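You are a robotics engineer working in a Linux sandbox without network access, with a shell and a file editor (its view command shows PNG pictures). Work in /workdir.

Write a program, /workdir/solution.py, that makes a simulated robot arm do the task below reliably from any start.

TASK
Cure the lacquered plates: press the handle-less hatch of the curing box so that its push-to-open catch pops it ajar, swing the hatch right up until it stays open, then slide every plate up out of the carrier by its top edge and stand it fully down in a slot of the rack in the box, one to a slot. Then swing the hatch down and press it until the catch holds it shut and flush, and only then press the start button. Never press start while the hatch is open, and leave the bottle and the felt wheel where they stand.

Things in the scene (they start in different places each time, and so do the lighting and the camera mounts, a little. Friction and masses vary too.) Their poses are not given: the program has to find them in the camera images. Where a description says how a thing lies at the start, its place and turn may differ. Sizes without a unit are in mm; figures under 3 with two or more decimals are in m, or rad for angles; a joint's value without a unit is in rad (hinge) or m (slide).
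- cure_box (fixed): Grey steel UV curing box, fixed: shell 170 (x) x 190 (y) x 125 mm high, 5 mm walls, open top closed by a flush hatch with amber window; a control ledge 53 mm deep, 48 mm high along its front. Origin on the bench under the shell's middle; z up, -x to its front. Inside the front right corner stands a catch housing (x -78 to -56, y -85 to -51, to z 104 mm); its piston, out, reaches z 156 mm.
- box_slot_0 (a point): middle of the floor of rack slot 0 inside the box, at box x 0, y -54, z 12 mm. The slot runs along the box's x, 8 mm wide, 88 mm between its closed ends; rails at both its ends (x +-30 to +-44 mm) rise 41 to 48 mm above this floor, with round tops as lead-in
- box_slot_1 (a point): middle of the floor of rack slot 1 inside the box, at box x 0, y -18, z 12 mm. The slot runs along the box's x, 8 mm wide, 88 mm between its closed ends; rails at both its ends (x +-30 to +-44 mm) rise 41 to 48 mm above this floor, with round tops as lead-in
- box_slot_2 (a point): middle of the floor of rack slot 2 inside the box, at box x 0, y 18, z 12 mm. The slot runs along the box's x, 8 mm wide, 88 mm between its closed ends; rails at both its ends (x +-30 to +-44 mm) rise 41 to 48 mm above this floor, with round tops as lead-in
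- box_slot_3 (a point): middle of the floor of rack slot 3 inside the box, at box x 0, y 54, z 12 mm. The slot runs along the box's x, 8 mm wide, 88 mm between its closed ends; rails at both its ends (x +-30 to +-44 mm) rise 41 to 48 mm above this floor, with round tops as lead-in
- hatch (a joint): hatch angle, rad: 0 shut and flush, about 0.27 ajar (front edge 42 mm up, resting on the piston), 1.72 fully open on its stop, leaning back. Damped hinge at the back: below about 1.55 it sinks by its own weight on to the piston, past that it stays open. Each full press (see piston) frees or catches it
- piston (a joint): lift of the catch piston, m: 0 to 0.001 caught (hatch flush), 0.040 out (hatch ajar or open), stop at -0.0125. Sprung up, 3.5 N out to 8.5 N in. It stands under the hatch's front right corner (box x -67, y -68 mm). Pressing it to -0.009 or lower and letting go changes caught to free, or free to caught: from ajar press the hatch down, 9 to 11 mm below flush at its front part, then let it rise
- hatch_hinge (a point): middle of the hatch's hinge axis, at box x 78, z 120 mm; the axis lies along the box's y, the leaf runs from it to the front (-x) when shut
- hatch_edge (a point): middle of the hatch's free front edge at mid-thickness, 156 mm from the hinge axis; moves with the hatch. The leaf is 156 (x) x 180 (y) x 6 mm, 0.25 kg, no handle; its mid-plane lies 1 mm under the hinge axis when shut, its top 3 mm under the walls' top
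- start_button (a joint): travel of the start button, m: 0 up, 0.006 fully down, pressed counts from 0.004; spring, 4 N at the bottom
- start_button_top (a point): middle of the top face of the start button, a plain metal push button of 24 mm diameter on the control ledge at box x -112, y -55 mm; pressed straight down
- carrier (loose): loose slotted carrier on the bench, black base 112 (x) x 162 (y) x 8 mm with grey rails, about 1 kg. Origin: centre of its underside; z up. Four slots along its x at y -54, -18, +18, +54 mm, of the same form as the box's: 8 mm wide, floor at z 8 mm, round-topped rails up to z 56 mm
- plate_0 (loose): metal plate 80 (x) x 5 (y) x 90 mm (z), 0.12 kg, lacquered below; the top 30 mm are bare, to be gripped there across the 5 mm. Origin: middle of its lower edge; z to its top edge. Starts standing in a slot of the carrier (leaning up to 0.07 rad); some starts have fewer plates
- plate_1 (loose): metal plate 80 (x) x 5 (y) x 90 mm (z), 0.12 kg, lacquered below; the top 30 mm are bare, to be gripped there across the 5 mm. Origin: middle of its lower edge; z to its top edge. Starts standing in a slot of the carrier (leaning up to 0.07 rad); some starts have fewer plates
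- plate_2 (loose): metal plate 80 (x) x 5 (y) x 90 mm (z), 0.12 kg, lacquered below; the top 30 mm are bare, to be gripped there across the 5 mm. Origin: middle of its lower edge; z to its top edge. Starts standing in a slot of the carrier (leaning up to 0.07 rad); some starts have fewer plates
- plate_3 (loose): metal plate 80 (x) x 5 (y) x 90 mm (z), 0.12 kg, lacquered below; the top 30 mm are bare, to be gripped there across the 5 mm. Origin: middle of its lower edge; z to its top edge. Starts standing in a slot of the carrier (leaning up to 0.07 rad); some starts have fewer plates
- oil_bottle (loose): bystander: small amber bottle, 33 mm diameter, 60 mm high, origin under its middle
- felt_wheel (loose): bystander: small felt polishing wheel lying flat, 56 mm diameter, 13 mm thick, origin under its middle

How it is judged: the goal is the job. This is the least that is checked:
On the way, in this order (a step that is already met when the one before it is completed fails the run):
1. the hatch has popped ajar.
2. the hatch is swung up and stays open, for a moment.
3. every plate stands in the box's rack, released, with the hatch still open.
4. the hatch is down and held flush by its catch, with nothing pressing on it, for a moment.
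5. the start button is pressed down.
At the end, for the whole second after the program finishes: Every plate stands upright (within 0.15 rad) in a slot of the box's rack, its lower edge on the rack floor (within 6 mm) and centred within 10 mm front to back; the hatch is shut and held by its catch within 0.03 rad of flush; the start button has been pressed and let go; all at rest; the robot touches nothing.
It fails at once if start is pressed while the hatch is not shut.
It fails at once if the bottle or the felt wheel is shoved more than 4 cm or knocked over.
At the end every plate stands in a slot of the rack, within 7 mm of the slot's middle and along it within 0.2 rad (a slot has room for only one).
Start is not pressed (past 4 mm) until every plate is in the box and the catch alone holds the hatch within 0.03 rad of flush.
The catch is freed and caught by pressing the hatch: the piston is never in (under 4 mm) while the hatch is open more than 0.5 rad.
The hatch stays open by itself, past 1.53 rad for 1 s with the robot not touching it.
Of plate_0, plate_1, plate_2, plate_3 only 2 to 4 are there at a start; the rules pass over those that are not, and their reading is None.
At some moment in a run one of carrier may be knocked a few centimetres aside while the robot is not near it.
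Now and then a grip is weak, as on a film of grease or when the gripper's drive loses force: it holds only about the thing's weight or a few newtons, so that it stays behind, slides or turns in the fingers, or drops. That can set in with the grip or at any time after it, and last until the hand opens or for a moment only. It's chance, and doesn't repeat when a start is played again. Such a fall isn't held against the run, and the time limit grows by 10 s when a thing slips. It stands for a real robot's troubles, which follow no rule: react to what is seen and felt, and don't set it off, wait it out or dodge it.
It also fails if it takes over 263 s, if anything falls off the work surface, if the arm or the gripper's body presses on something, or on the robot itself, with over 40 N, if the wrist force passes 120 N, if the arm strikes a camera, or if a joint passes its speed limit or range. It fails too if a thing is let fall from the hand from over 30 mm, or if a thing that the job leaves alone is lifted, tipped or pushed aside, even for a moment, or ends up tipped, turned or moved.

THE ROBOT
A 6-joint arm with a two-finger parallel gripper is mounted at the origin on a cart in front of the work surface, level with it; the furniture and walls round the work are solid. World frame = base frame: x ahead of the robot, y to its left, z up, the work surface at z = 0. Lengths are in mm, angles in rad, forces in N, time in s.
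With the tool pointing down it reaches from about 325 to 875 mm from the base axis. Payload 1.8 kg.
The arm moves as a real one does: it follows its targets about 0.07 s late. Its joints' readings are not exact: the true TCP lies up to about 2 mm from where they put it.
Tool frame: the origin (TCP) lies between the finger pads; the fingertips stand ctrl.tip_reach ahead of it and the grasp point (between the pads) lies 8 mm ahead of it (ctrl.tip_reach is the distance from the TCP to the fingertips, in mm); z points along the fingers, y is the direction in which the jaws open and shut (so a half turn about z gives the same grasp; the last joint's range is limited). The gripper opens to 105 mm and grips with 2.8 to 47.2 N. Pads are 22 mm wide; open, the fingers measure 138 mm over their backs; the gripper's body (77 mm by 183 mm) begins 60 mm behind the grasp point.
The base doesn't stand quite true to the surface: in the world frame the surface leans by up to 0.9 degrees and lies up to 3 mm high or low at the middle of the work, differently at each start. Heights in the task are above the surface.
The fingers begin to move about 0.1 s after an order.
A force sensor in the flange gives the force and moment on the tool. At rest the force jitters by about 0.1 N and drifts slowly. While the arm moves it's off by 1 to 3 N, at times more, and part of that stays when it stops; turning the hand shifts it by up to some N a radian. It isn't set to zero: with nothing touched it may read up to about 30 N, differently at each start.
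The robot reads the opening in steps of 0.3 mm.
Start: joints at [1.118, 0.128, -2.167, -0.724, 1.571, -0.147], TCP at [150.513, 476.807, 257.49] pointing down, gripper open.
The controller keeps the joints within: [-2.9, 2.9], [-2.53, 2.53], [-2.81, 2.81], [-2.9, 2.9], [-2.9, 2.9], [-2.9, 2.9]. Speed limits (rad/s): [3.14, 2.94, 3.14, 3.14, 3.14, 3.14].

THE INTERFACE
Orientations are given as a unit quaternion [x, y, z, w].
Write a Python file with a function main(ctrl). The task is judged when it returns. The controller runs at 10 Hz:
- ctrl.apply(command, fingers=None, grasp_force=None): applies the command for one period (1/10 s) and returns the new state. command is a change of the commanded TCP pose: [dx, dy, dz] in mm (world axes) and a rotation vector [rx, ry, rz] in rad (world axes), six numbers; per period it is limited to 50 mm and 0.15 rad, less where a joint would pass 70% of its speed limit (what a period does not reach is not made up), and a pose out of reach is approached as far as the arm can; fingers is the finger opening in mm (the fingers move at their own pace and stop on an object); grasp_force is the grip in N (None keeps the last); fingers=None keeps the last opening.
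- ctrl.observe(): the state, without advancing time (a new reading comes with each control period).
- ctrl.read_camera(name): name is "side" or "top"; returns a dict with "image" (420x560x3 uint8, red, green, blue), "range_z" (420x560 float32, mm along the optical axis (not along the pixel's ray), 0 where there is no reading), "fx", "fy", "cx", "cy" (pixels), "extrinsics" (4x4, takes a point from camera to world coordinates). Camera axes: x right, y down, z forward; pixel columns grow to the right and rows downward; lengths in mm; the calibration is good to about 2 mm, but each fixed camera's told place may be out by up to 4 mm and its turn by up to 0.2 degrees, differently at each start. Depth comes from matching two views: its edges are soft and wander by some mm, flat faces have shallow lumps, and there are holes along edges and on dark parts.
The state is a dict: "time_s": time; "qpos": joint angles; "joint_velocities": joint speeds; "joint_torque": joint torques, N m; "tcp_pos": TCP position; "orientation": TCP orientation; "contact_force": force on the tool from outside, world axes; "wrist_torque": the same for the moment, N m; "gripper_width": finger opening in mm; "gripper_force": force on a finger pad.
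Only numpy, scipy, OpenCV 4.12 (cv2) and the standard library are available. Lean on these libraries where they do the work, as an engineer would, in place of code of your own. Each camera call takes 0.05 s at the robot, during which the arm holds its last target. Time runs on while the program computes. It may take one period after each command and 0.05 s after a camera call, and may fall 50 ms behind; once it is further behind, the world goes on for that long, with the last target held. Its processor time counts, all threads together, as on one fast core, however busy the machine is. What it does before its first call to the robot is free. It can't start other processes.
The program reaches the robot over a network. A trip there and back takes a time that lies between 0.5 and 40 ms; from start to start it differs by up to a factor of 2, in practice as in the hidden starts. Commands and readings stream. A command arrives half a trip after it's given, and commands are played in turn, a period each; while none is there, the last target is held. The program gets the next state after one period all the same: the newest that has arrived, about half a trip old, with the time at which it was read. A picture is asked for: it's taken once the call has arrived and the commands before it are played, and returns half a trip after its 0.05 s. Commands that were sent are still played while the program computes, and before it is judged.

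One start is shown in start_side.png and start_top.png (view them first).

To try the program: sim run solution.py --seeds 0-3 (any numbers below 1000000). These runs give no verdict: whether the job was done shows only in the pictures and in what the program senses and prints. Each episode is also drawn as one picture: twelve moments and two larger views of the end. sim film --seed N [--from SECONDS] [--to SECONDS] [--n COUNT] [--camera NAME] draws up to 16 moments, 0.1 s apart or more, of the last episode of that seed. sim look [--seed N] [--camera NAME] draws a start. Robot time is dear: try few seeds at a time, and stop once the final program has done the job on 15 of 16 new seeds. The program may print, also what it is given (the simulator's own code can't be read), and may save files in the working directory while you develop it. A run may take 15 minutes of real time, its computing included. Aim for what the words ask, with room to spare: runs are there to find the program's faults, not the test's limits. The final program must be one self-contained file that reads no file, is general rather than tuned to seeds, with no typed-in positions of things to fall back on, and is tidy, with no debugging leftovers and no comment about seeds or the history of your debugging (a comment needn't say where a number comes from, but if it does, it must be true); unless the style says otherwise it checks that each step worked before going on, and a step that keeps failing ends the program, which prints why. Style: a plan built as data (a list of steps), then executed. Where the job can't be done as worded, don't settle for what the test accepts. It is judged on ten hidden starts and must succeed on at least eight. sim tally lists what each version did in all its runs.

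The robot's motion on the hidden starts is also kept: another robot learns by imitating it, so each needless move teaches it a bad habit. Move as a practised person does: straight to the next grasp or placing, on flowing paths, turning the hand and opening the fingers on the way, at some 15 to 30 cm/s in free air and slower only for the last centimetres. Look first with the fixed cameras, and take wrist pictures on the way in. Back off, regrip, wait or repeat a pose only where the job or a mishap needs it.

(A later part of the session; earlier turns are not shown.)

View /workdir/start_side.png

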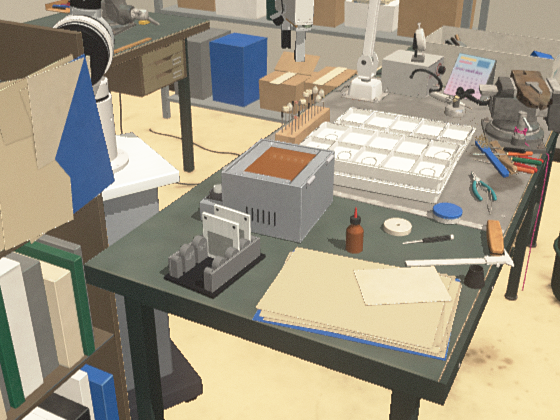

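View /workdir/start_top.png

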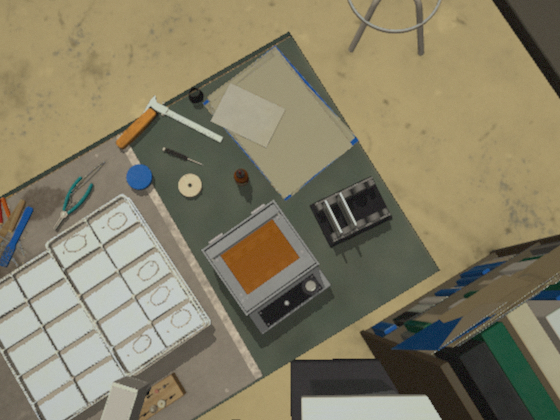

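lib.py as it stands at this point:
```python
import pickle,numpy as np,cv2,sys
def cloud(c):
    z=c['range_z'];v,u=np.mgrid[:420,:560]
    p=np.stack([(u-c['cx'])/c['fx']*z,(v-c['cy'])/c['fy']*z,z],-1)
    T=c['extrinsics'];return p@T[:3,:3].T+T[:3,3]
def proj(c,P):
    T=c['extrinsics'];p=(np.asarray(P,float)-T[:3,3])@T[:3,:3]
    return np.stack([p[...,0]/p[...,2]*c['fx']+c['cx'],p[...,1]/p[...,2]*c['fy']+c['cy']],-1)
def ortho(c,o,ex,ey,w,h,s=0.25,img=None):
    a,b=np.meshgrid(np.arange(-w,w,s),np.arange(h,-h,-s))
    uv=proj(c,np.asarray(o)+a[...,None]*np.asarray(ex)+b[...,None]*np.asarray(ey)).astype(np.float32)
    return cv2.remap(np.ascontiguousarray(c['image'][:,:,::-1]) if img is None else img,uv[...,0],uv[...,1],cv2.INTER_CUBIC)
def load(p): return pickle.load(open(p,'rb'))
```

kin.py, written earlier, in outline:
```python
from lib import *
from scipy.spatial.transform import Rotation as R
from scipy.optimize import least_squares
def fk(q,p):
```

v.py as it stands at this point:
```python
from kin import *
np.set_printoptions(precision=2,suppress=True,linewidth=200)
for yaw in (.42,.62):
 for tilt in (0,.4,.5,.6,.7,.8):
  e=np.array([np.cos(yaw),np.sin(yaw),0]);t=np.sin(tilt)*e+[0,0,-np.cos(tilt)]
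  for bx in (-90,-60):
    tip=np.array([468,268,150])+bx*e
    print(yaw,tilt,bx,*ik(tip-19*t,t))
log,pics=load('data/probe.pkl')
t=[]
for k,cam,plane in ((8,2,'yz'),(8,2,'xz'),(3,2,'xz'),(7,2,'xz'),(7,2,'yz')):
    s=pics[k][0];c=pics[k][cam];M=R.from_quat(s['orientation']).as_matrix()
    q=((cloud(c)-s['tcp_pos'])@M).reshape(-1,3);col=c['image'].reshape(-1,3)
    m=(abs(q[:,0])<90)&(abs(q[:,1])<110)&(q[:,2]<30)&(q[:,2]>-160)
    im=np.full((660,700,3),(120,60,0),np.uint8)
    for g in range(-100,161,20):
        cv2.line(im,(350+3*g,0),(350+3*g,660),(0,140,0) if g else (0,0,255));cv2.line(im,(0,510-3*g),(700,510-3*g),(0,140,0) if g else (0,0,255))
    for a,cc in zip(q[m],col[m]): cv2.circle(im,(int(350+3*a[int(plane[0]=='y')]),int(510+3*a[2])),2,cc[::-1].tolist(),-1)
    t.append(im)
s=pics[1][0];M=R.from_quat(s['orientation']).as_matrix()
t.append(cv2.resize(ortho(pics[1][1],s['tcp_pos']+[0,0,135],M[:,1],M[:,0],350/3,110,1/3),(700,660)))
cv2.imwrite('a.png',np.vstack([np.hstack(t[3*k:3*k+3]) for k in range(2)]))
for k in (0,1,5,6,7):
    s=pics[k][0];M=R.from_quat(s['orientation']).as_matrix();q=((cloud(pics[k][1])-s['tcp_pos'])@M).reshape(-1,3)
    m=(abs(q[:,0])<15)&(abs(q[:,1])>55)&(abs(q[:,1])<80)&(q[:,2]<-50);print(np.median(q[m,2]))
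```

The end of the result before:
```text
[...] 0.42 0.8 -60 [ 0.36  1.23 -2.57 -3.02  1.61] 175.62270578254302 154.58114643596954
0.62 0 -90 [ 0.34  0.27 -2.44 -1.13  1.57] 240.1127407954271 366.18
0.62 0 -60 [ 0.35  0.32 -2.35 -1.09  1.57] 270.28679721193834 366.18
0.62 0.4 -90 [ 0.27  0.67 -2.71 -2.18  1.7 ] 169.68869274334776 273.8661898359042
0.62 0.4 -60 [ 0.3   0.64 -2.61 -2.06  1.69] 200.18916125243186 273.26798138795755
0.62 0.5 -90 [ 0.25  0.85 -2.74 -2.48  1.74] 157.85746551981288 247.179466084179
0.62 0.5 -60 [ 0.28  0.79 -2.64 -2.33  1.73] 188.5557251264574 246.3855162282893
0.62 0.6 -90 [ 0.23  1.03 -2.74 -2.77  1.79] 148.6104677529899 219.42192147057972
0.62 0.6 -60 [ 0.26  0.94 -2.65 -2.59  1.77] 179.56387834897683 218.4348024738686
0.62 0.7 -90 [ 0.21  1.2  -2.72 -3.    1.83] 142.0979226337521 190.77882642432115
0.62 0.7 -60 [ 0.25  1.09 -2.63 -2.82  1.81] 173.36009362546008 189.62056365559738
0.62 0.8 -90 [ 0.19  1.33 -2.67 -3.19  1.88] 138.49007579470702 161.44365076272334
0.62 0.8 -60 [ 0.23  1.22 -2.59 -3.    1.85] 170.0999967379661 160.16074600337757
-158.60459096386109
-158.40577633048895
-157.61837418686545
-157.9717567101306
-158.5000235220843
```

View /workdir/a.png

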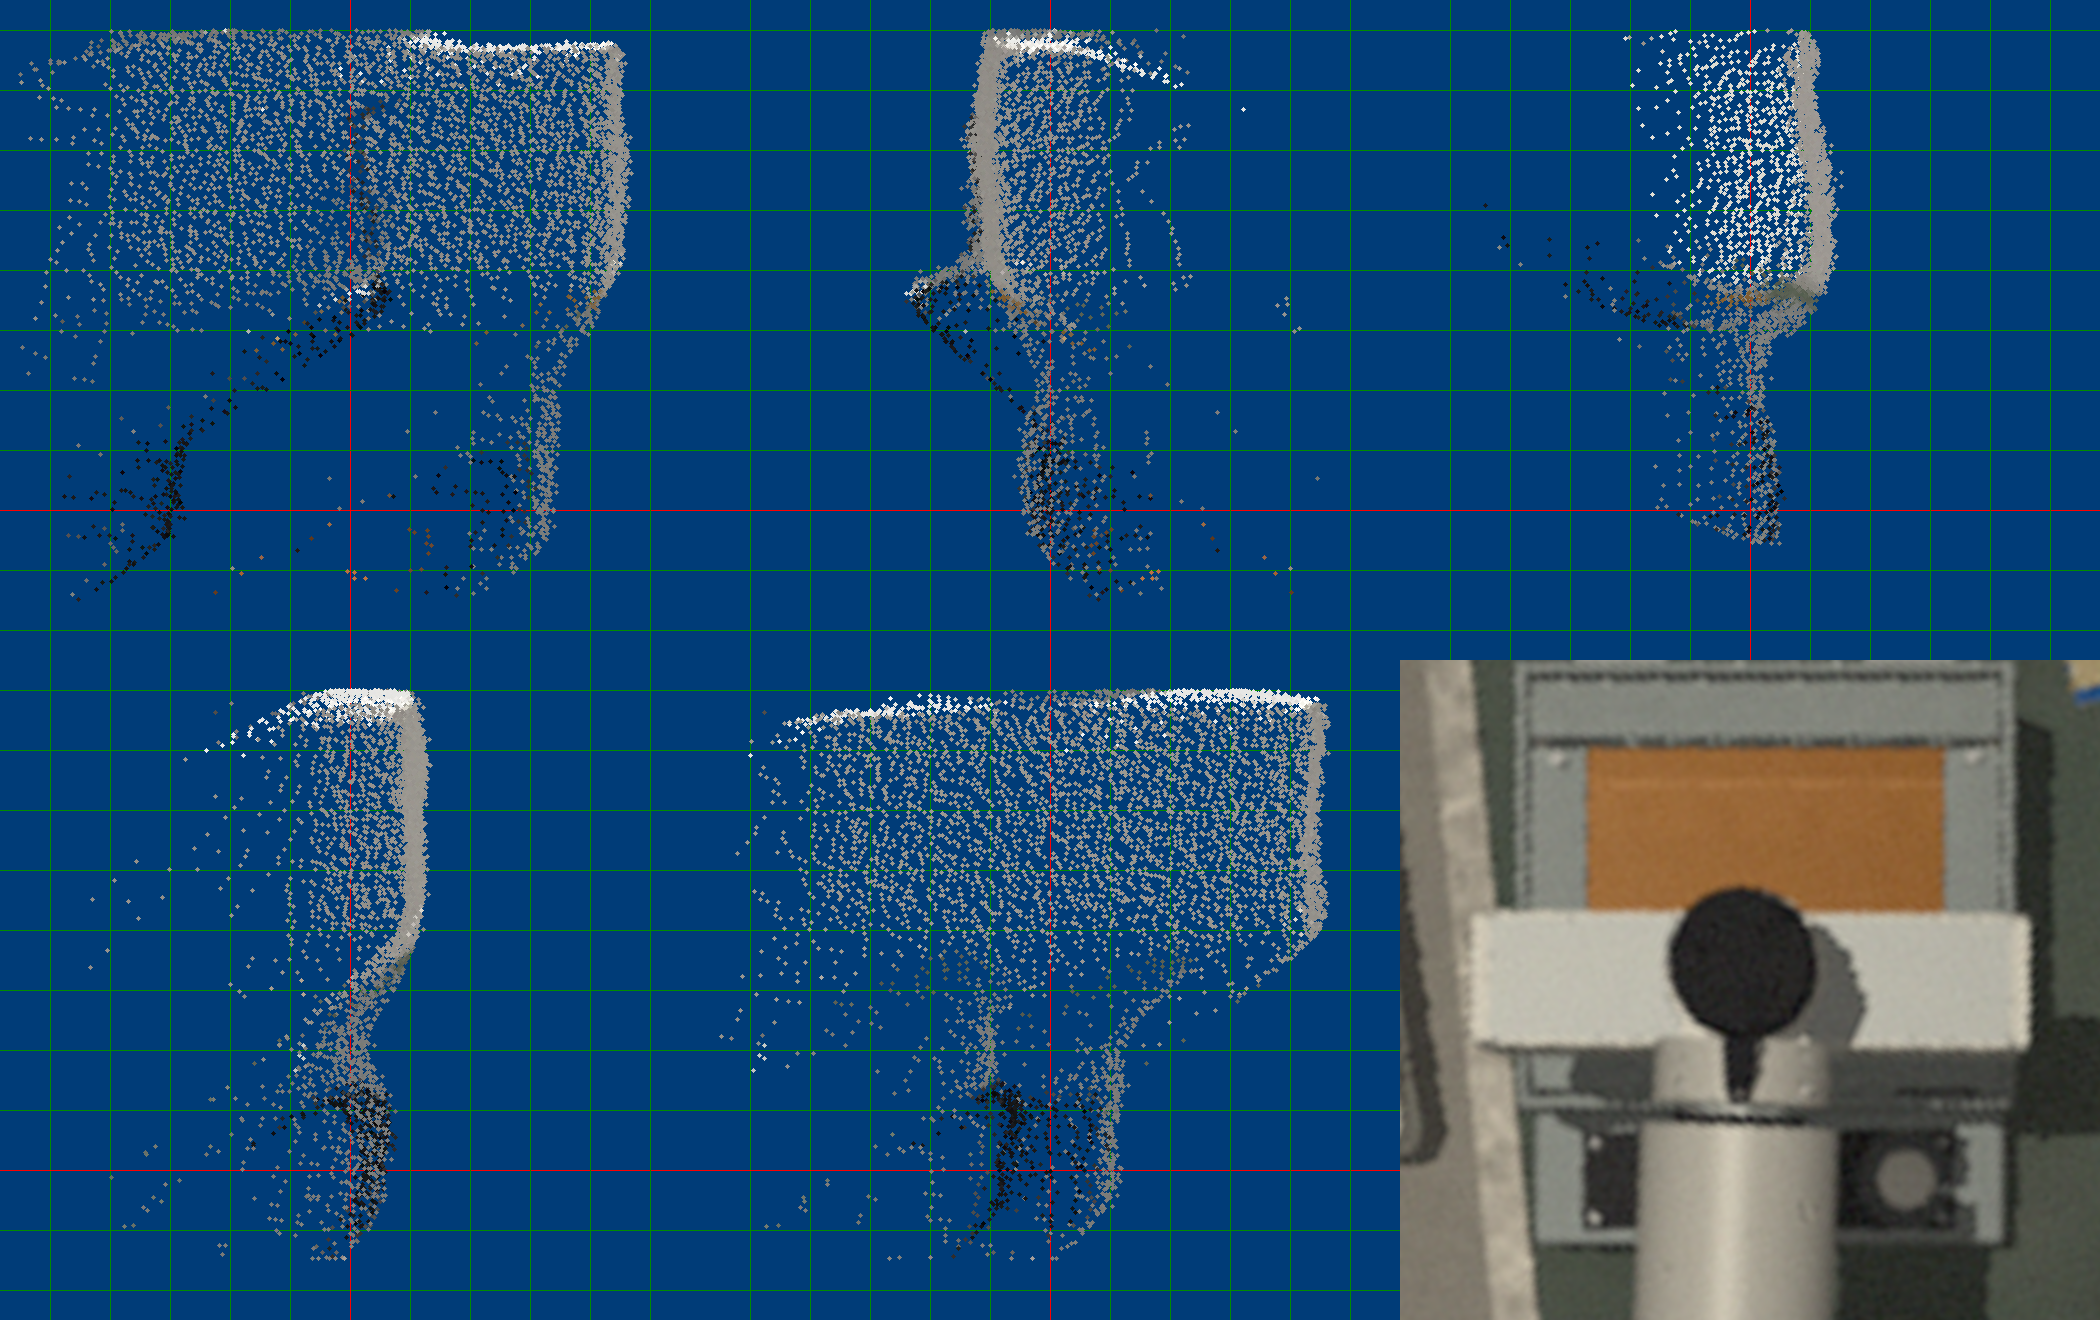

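```bash
cd /workdir; cat > v.py <<'E'
from lib import *
A=[];B=[]
for i in range(8):
    d=load(f'data/g{i}.pkl');c=d['top'][0];P=cloud(c);hsv=cv2.cvtColor(c['image'],cv2.COLOR_RGB2HSV)
    m=((hsv[...,0]<20)&(hsv[...,0]>4)&(hsv[...,1]>110)&(abs(P[...,2]-122)<15)).astype(np.uint8)
    k,l,st,_=cv2.connectedComponentsWithStats(m);j=1+np.argmax(st[1:,4]);q=P[l==j]
    o=q.mean(0);y=np.radians(cv2.minAreaRect(q[:,:2].astype(np.float32))[2]);ex=np.array([np.cos(y),np.sin(y),0]);ey=np.array([-ex[1],ex[0],0])
    A.append(ortho(c,o,-ey,ex,110,110,.4))
    m=(np.hypot(P[...,0]-580,P[...,1]-50)<125)&(P[...,2]>o[2]-122+30)&(P[...,2]<105)&(c['range_z']>0)&((P-o)@ey<-115)
    r=cv2.minAreaRect(P[m][:,:2].astype(np.float32));print(r);y=np.radians(r[2]);ex=np.array([np.cos(y),np.sin(y),0]);ey=np.array([-ex[1],ex[0],0])
    B.append(cv2.convertScaleAbs(ortho(c,[*r[0],o[2]-122+56],-ey,ex,110,75,.4),alpha=1.4))
cv2.imwrite('a.png',np.vstack([np.hstack(A[:4]),np.hstack(A[4:]),np.hstack(B[:4]),np.hstack(B[4:])]))
c=load('data/g0.pkl')['top'][0];P=cloud(c);m=(P[...,2]>150)&(c['range_z']>0)&(P[...,1]<50)
for z in range(150,800,50):
    q=P[m&(P[...,2]>z)&(P[...,2]<z+50)]
    if len(q)>5: print(z,len(q),q[np.argsort(-q[:,1])[3]].round(),q[np.argsort(-q[:,1]-q[:,0])[3]].round(),q[np.argsort(-q[:,0])[3]].round())
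E
python3 v.py
```

View /workdir/a.png

```text
((577.311279296875, 69.80915832519531), (106.9138412475586, 145.129150390625), 27.311744689941406)
((599.6982421875, 65.3499755859375), (102.96956634521484, 149.28382873535156), 33.68329620361328)
((562.296630859375, 61.97142028808594), (103.95278930664062, 148.15191650390625), 15.653914451599121)
((570.6600341796875, 44.28778076171875), (106.70765686035156, 150.1434326171875), 23.156095504760742)
((569.9793090820312, 49.839351654052734), (104.07723236083984, 144.01492309570312), 17.59510040283203)
((551.89794921875, 41.73521041870117), (103.5991439819336, 146.47531127929688), 17.801490783691406)
((596.5692749023438, 32.738922119140625), (104.02777099609375, 147.12490844726562), 39.2598876953125)
((586.9794311523438, 63.9914665222168), (105.70133972167969, 145.83056640625), 34.64472198486328)
150 1239 [272. -51. 150.] [273. -52. 167.] [ 448. -362.  156.]
200 1767 [275. -57. 214.] [277. -58. 211.] [ 437. -340.  210.]
250 6982 [275. -65. 255.] [283. -70. 291.] [ 425. -317.  259.]
300 4306 [256. -66. 339.] [287. -73. 308.] [ 411. -293.  307.]
350 707 [259. -65. 368.] [263. -68. 373.] [264. -70. 370.]
```

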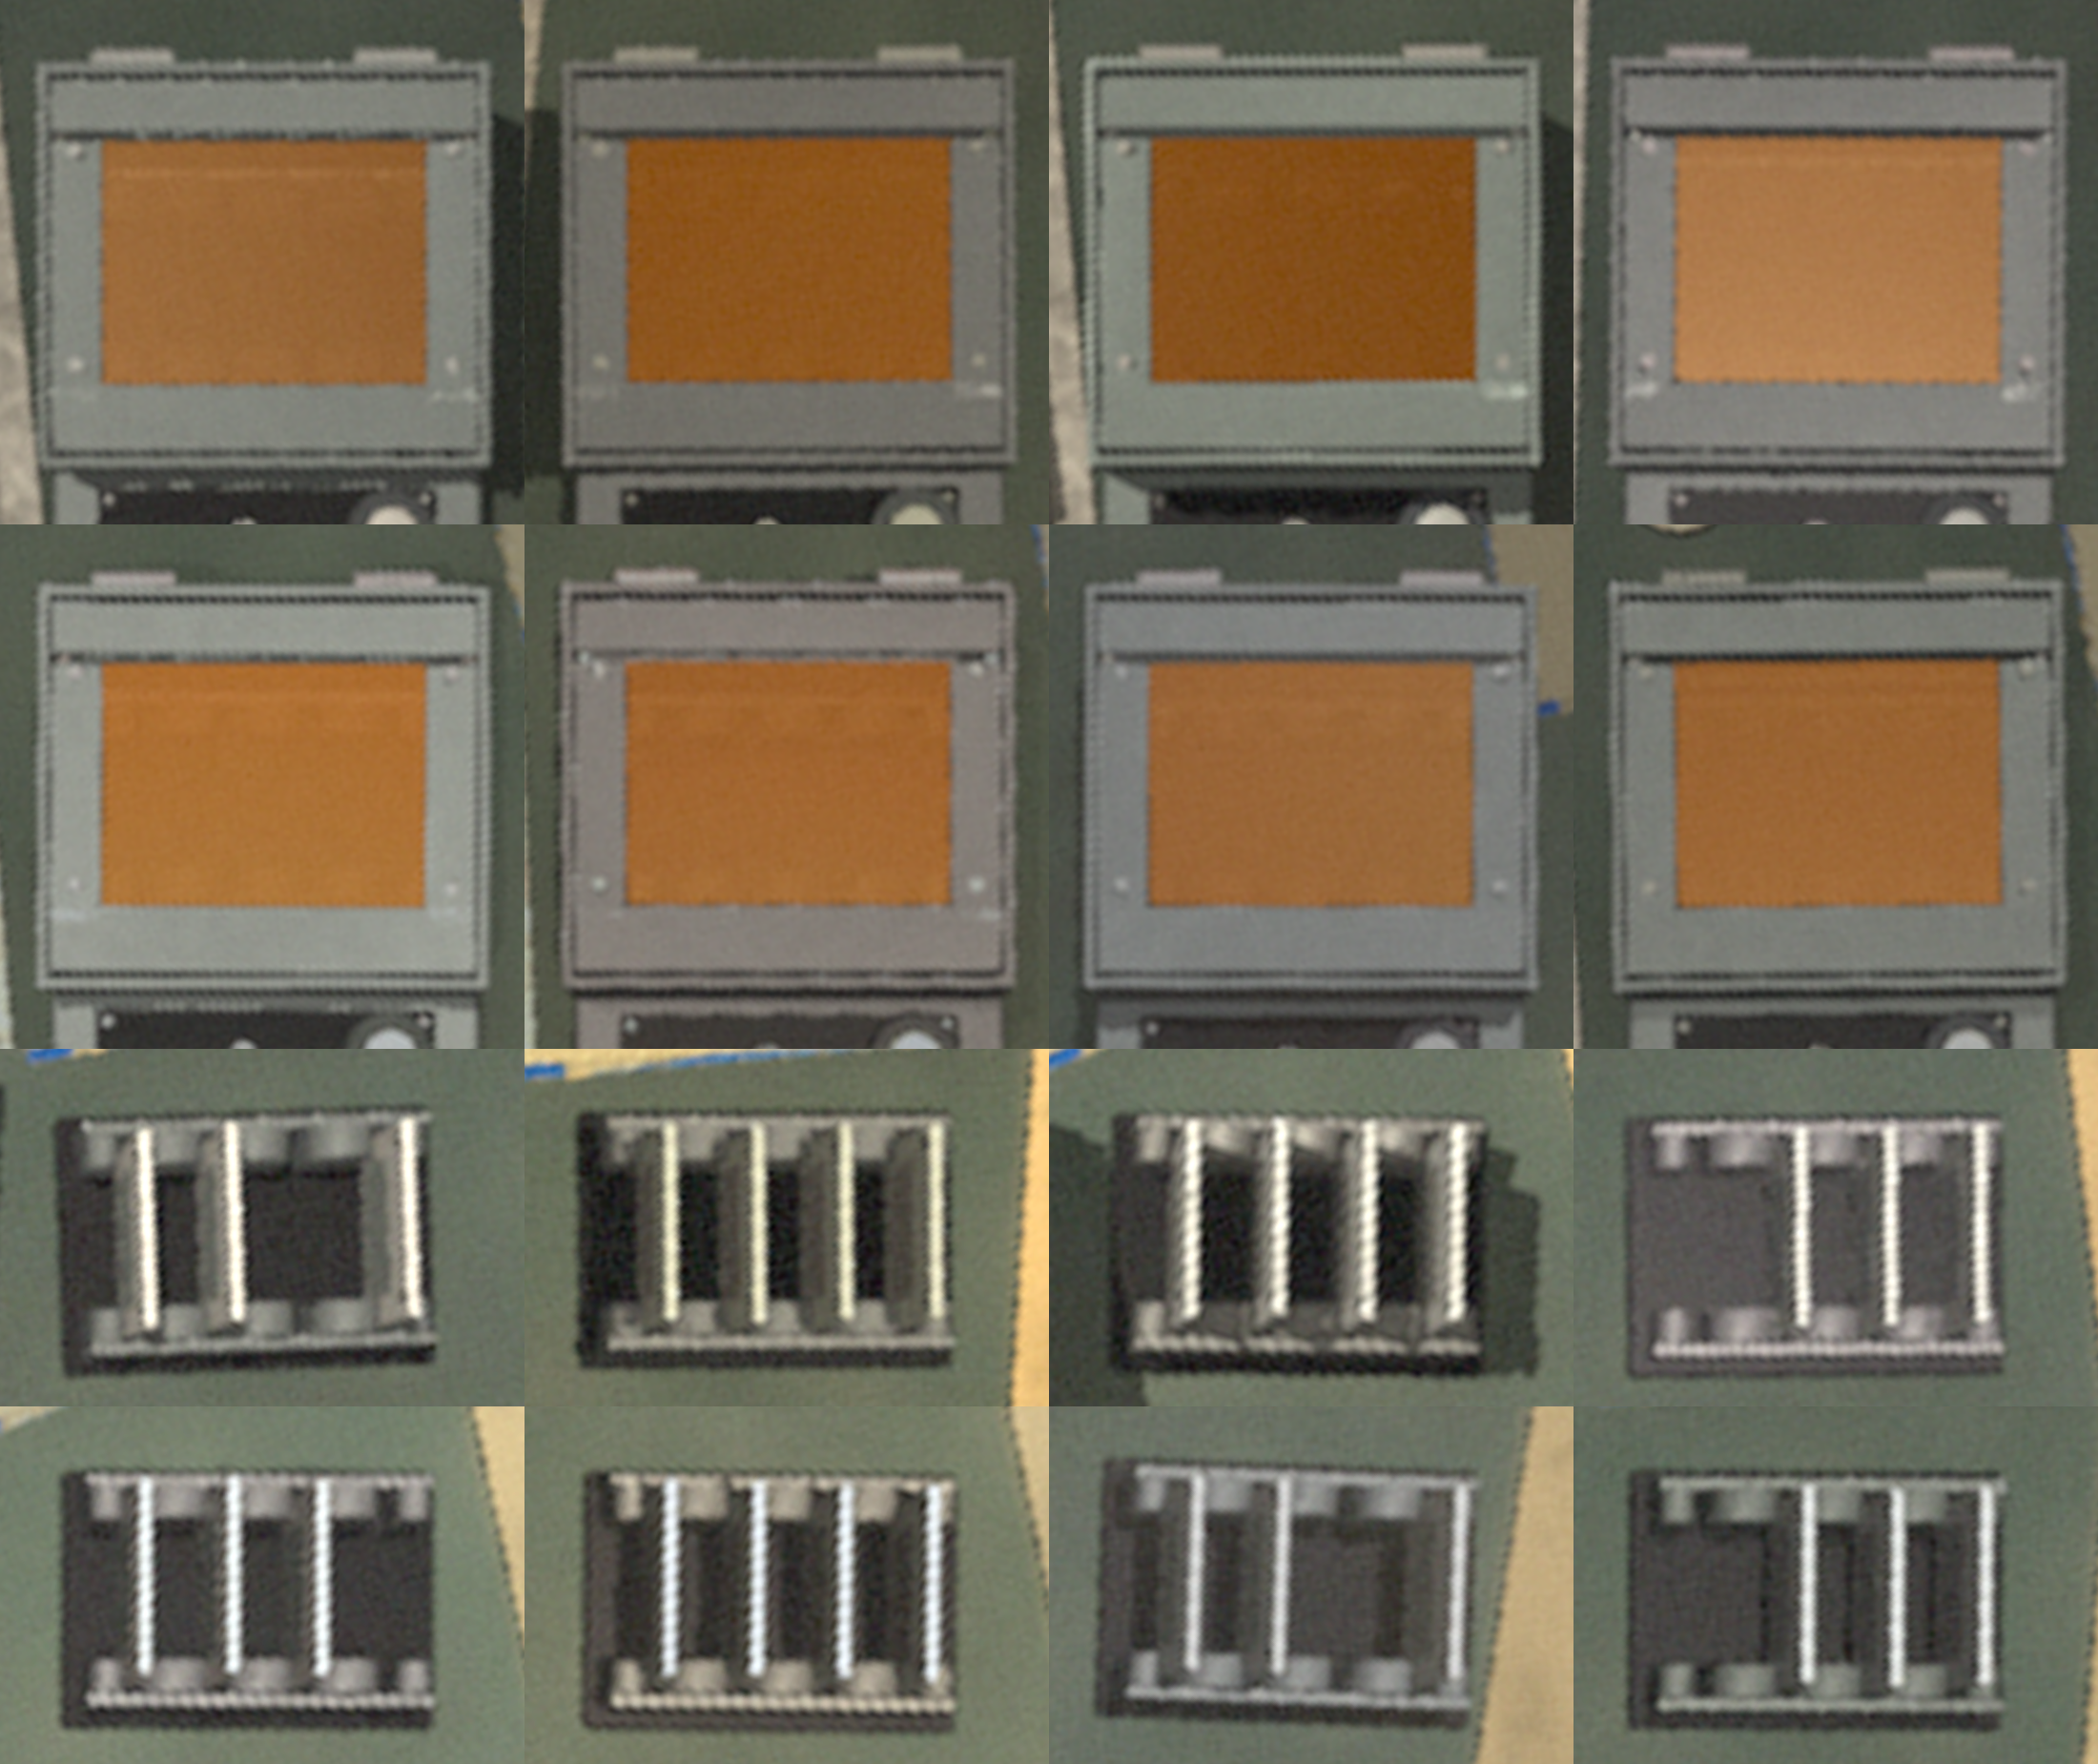

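```bash
cd /workdir; cat > v.py <<'E'
from kin import *
log,pics=load('data/probe.pkl')
def plot(q,col,i,j,o,sc=2.):
    im=np.full((700,700,3),(120,60,0),np.uint8)
    for g in range(-1000,1001,50):
        x=int(350+sc*(g-o[0]));y=int(350-sc*(g-o[1]))
        cv2.line(im,(x,0),(x,700),(0,140,0));cv2.line(im,(0,y),(700,y),(0,140,0));cv2.putText(im,str(g),(x,690),0,.45,(255,255,255));cv2.putText(im,str(g),(0,y),0,.45,(255,255,255))
    for a,cc in zip(q,col): cv2.circle(im,(int(350+sc*(a[i]-o[0])),int(350-sc*(a[j]-o[1]))),1,cc[::-1].tolist(),-1)
    return im
Q=[];C=[]
for k in (1,7):
  for cam in (1,2):
    s=pics[k][0];c=pics[k][cam];w=fk(s['qpos'],PAR)[2];a=s['qpos'][0];M=R.from_euler('z',a).as_matrix()
    W=cloud(c).reshape(-1,3);q=(W-w)@M;m=(abs(q)<[150,200,180]).all(1)&(q[:,2]>-70)
    if k==7: m&=(W[:,0]>300)
    Q.append(q[m]);C.append(c['image'].reshape(-1,3)[m])
t=[plot(Q[0],C[0],0,1,(0,-50)),plot(Q[2],C[2],0,1,(0,-50)),plot(np.vstack(Q[1::2]),np.vstack(C[1::2]),0,2,(0,0))]
Q=[];C=[]
for i in range(4):
  for n in('top','side'):
    c=load(f'data/g{i}.pkl')[n][0];W=cloud(c).reshape(-1,3);m=(W[:,2]>200)&(W[:,1]<-30)&(W[:,0]>150)&(W[:,0]<500)&(c['range_z'].ravel()>0);Q.append(W[m]);C.append(c['image'].reshape(-1,3)[m])
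t+=[plot(np.vstack(Q[::2]),np.vstack(C[::2]),0,1,(320,-150)),plot(np.vstack(Q[1::2]),np.vstack(C[1::2]),0,1,(320,-150)),plot(np.vstack(Q[1::2]),np.vstack(C[1::2]),1,2,(-150,350))]
cv2.imwrite('a.png',np.vstack([np.hstack(t[3*k:3*k+3]) for k in range(2)]))
E
python3 v.py
```

View /workdir/a.png

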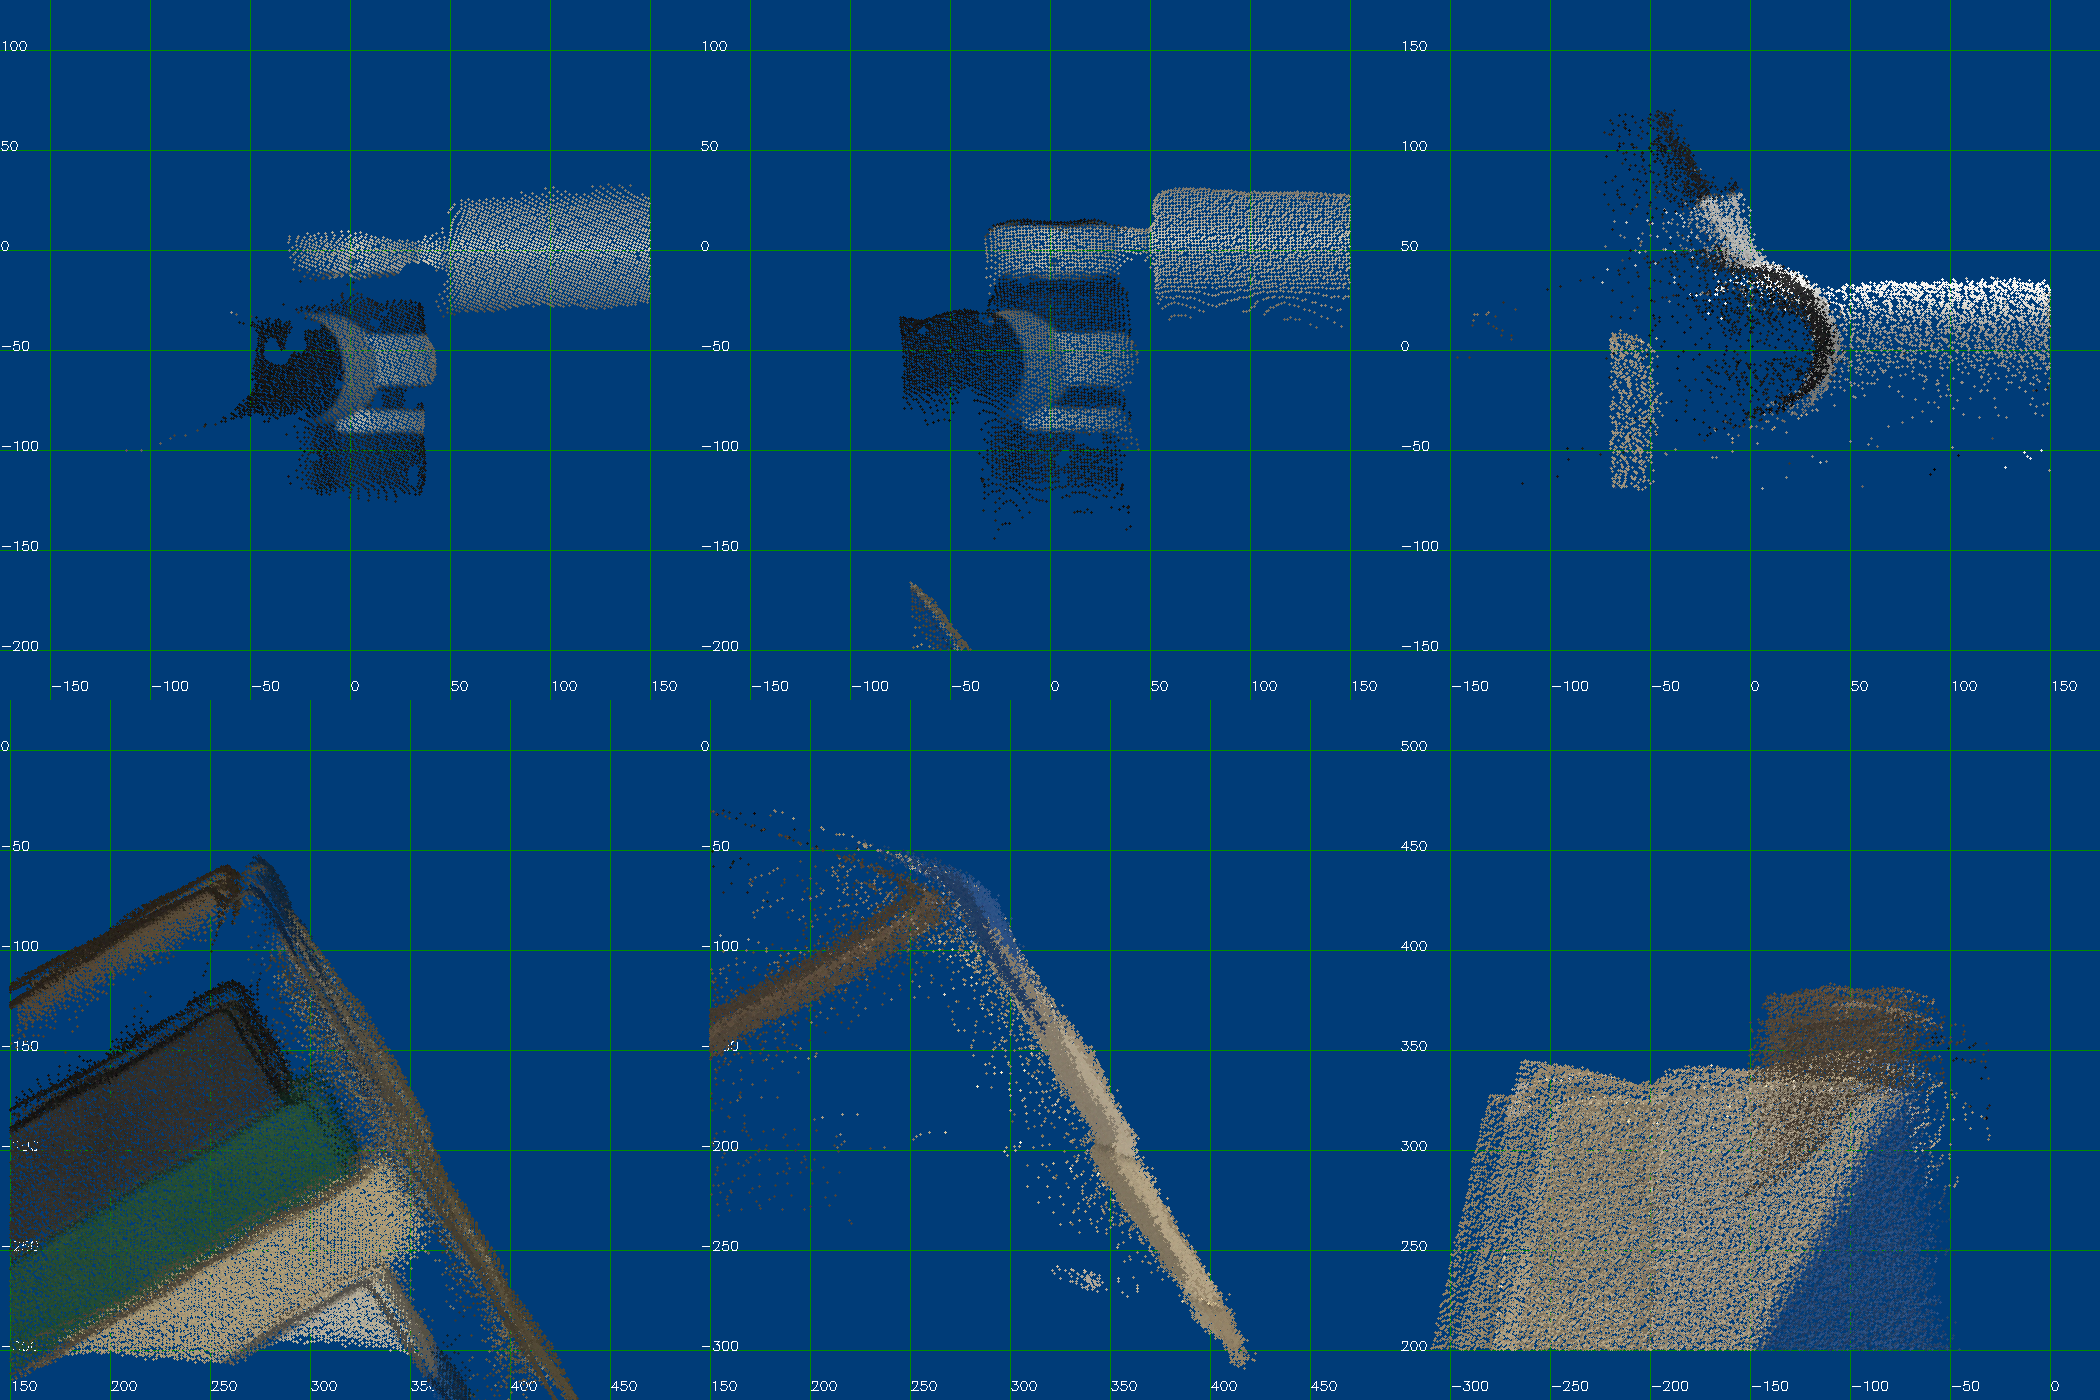

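```bash
cd /workdir; cat > v.py <<'E'
from lib import *
from scipy.ndimage import gaussian_filter1d as g1
from scipy.spatial.transform import Rotation as R
np.set_printoptions(precision=2,suppress=True,linewidth=200)
def prof(c,ch,o,M,a,b,n,r=6):
    t=np.linspace(0,1,40)[:,None,None];s=np.arange(-r,r+.01,.25)
    P=(np.array(a)*(1-t)+np.array(b)*t+s[None,:,None]*np.array(n))@M.T+o
    uv=proj(c,P).astype(np.float32);p=cv2.remap(ch,uv[...,0],uv[...,1],cv2.INTER_LINEAR).mean(0)
    d=-g1(p,3,order=1);k=np.argmax(d[2:-2])+2
    return s[k]+.25*.5*(d[k-1]-d[k+1])/(d[k-1]-2*d[k]+d[k+1])
B=[]
for i in range(8):
    d=load(f'data/g{i}.pkl');c=d['top'][0];P=cloud(c);hsv=cv2.cvtColor(c['image'],cv2.COLOR_RGB2HSV)
    m=((hsv[...,0]<20)&(hsv[...,0]>4)&(hsv[...,1]>110)&(abs(P[...,2]-122)<15)).astype(np.uint8)
    k,l,st,_=cv2.connectedComponentsWithStats(m);j=1+np.argmax(st[1:,4]);q=P[l==j]
    o=q.mean(0);y=np.radians(cv2.minAreaRect(q[:,:2].astype(np.float32))[2]);M=R.from_euler('z',y).as_matrix()
    im=c['image'].astype(np.float32);am=im[...,0]-im[...,2];lu=im.mean(2)
    print(np.array([51+prof(c,am,o,M,(51,-50,0),(51,50,0),(1,0,0)),-51-prof(c,am,o,M,(-51,-50,0),(-51,50,0),(-1,0,0)),68+prof(c,am,o,M,(-40,68,0),(40,68,0),(0,1,0)),-68-prof(c,am,o,M,(-40,-68,0),(40,-68,0),(0,-1,0)),
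     85+prof(c,lu,o,M,(85,-30,3),(85,30,3),(1,0,0),3),-85-prof(c,lu,o,M,(-85,-50,3),(-85,50,3),(-1,0,0),3),95+prof(c,lu,o,M,(-40,95,3),(40,95,3),(0,1,0),3),-95-prof(c,lu,o,M,(-40,-95,3),(40,-95,3),(0,-1,0),3)]))
    m=(np.hypot(P[...,0]-580,P[...,1]-50)<125)&(P[...,2]>o[2]-122+30)&(P[...,2]<105)&(c['range_z']>0)&((P-o)@M[:,1]<-115)
    r=cv2.minAreaRect(P[m][:,:2].astype(np.float32));y=np.radians(r[2]);ex=np.array([np.cos(y),np.sin(y),0]);ey=np.array([-ex[1],ex[0],0])
    gr=(im[...,1]-(im[...,0]+im[...,2])/2)/(lu+10)
    B.append(np.clip(ortho(c,[*r[0],o[2]-122+8],-ey,ex,110,75,.5,gr)*900+60,0,255).astype(np.uint8))
    B.append(np.clip(np.log(ortho(c,[*r[0],o[2]-122+8],-ey,ex,110,75,.5,lu).clip(1))*110-290,0,255).astype(np.uint8))
cv2.imwrite('a.png',np.vstack([np.hstack(B[4*k:4*k+4]) for k in range(4)]))
log,pics=load('data/probe.pkl')
for k in (0,1,2,5,6,7,8):
    s,c,_=pics[k];M=R.from_quat(s['orientation']).as_matrix();o=s['tcp_pos']+M[:,2]*-153;lu=c['image'].astype(np.float32).mean(2)
    e=np.array([22+prof(c,lu,o,M,(22,45,0),(22,85,0),(1,0,0),9),22+prof(c,lu,o,M,(22,-45,0),(22,-85,0),(1,0,0),9),-22-prof(c,lu,o,M,(-22,45,0),(-22,85,0),(-1,0,0),9),-22-prof(c,lu,o,M,(-22,-45,0),(-22,-85,0),(-1,0,0),9),91+prof(c,lu,o,M,(-15,91,0),(15,91,0),(0,1,0),9),-91-prof(c,lu,o,M,(-15,-91,0),(15,-91,0),(0,-1,0),9)])
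    print(k,e,e[:4].mean().round(2),e[4:].mean().round(2),(e[:2].mean()-e[2:4].mean()).round(1),(e[4]-e[5]).round(1))
E
python3 v.py
```

View /workdir/a.png

```text
[ 51.13 -50.87  67.2  -68.26  83.99 -85.95  94.5  -95.55]
[ 51.84 -49.62  66.85 -68.28  84.61 -84.6   94.23 -95.56]
[ 52.05 -49.32  66.98 -68.45  86.07 -84.86  94.65 -95.8 ]
[ 52.64 -50.19  67.39 -68.82  85.02 -85.16  94.36 -95.69]
[ 51.87 -49.8   67.1  -67.92  84.24 -84.55  94.24 -95.33]
[ 52.32 -49.11  67.26 -68.15  85.35 -84.55  94.29 -95.3 ]
[ 52.06 -49.56  68.25 -67.29  84.66 -84.81  95.02 -94.25]
[ 52.96 -49.63  67.11 -68.65  85.5  -84.91  94.16 -95.7 ]
0 [ 24.35  25.14 -20.33 -19.21  92.62 -90.95] 2.49 0.84 44.5 183.6
1 [ 24.46  25.08 -20.38 -19.26  92.64 -90.88] 2.48 0.88 44.6 183.5
2 [ 23.63  24.64 -21.29 -20.94  92.58 -91.21] 1.51 0.68 45.2 183.8
5 [ 24.42  25.25 -20.13 -19.23  92.56 -90.96] 2.58 0.8 44.5 183.5
6 [ 23.43  24.98 -20.56 -19.7   92.63 -90.53] 2.04 1.05 44.3 183.2
7 [ 23.5   25.13 -20.59 -19.7   92.43 -90.57] 2.09 0.93 44.5 183.0
8 [ 21.43  29.66 -22.79 -29.67  94.3  -85.76] -0.34 4.27 51.8 180.1
```

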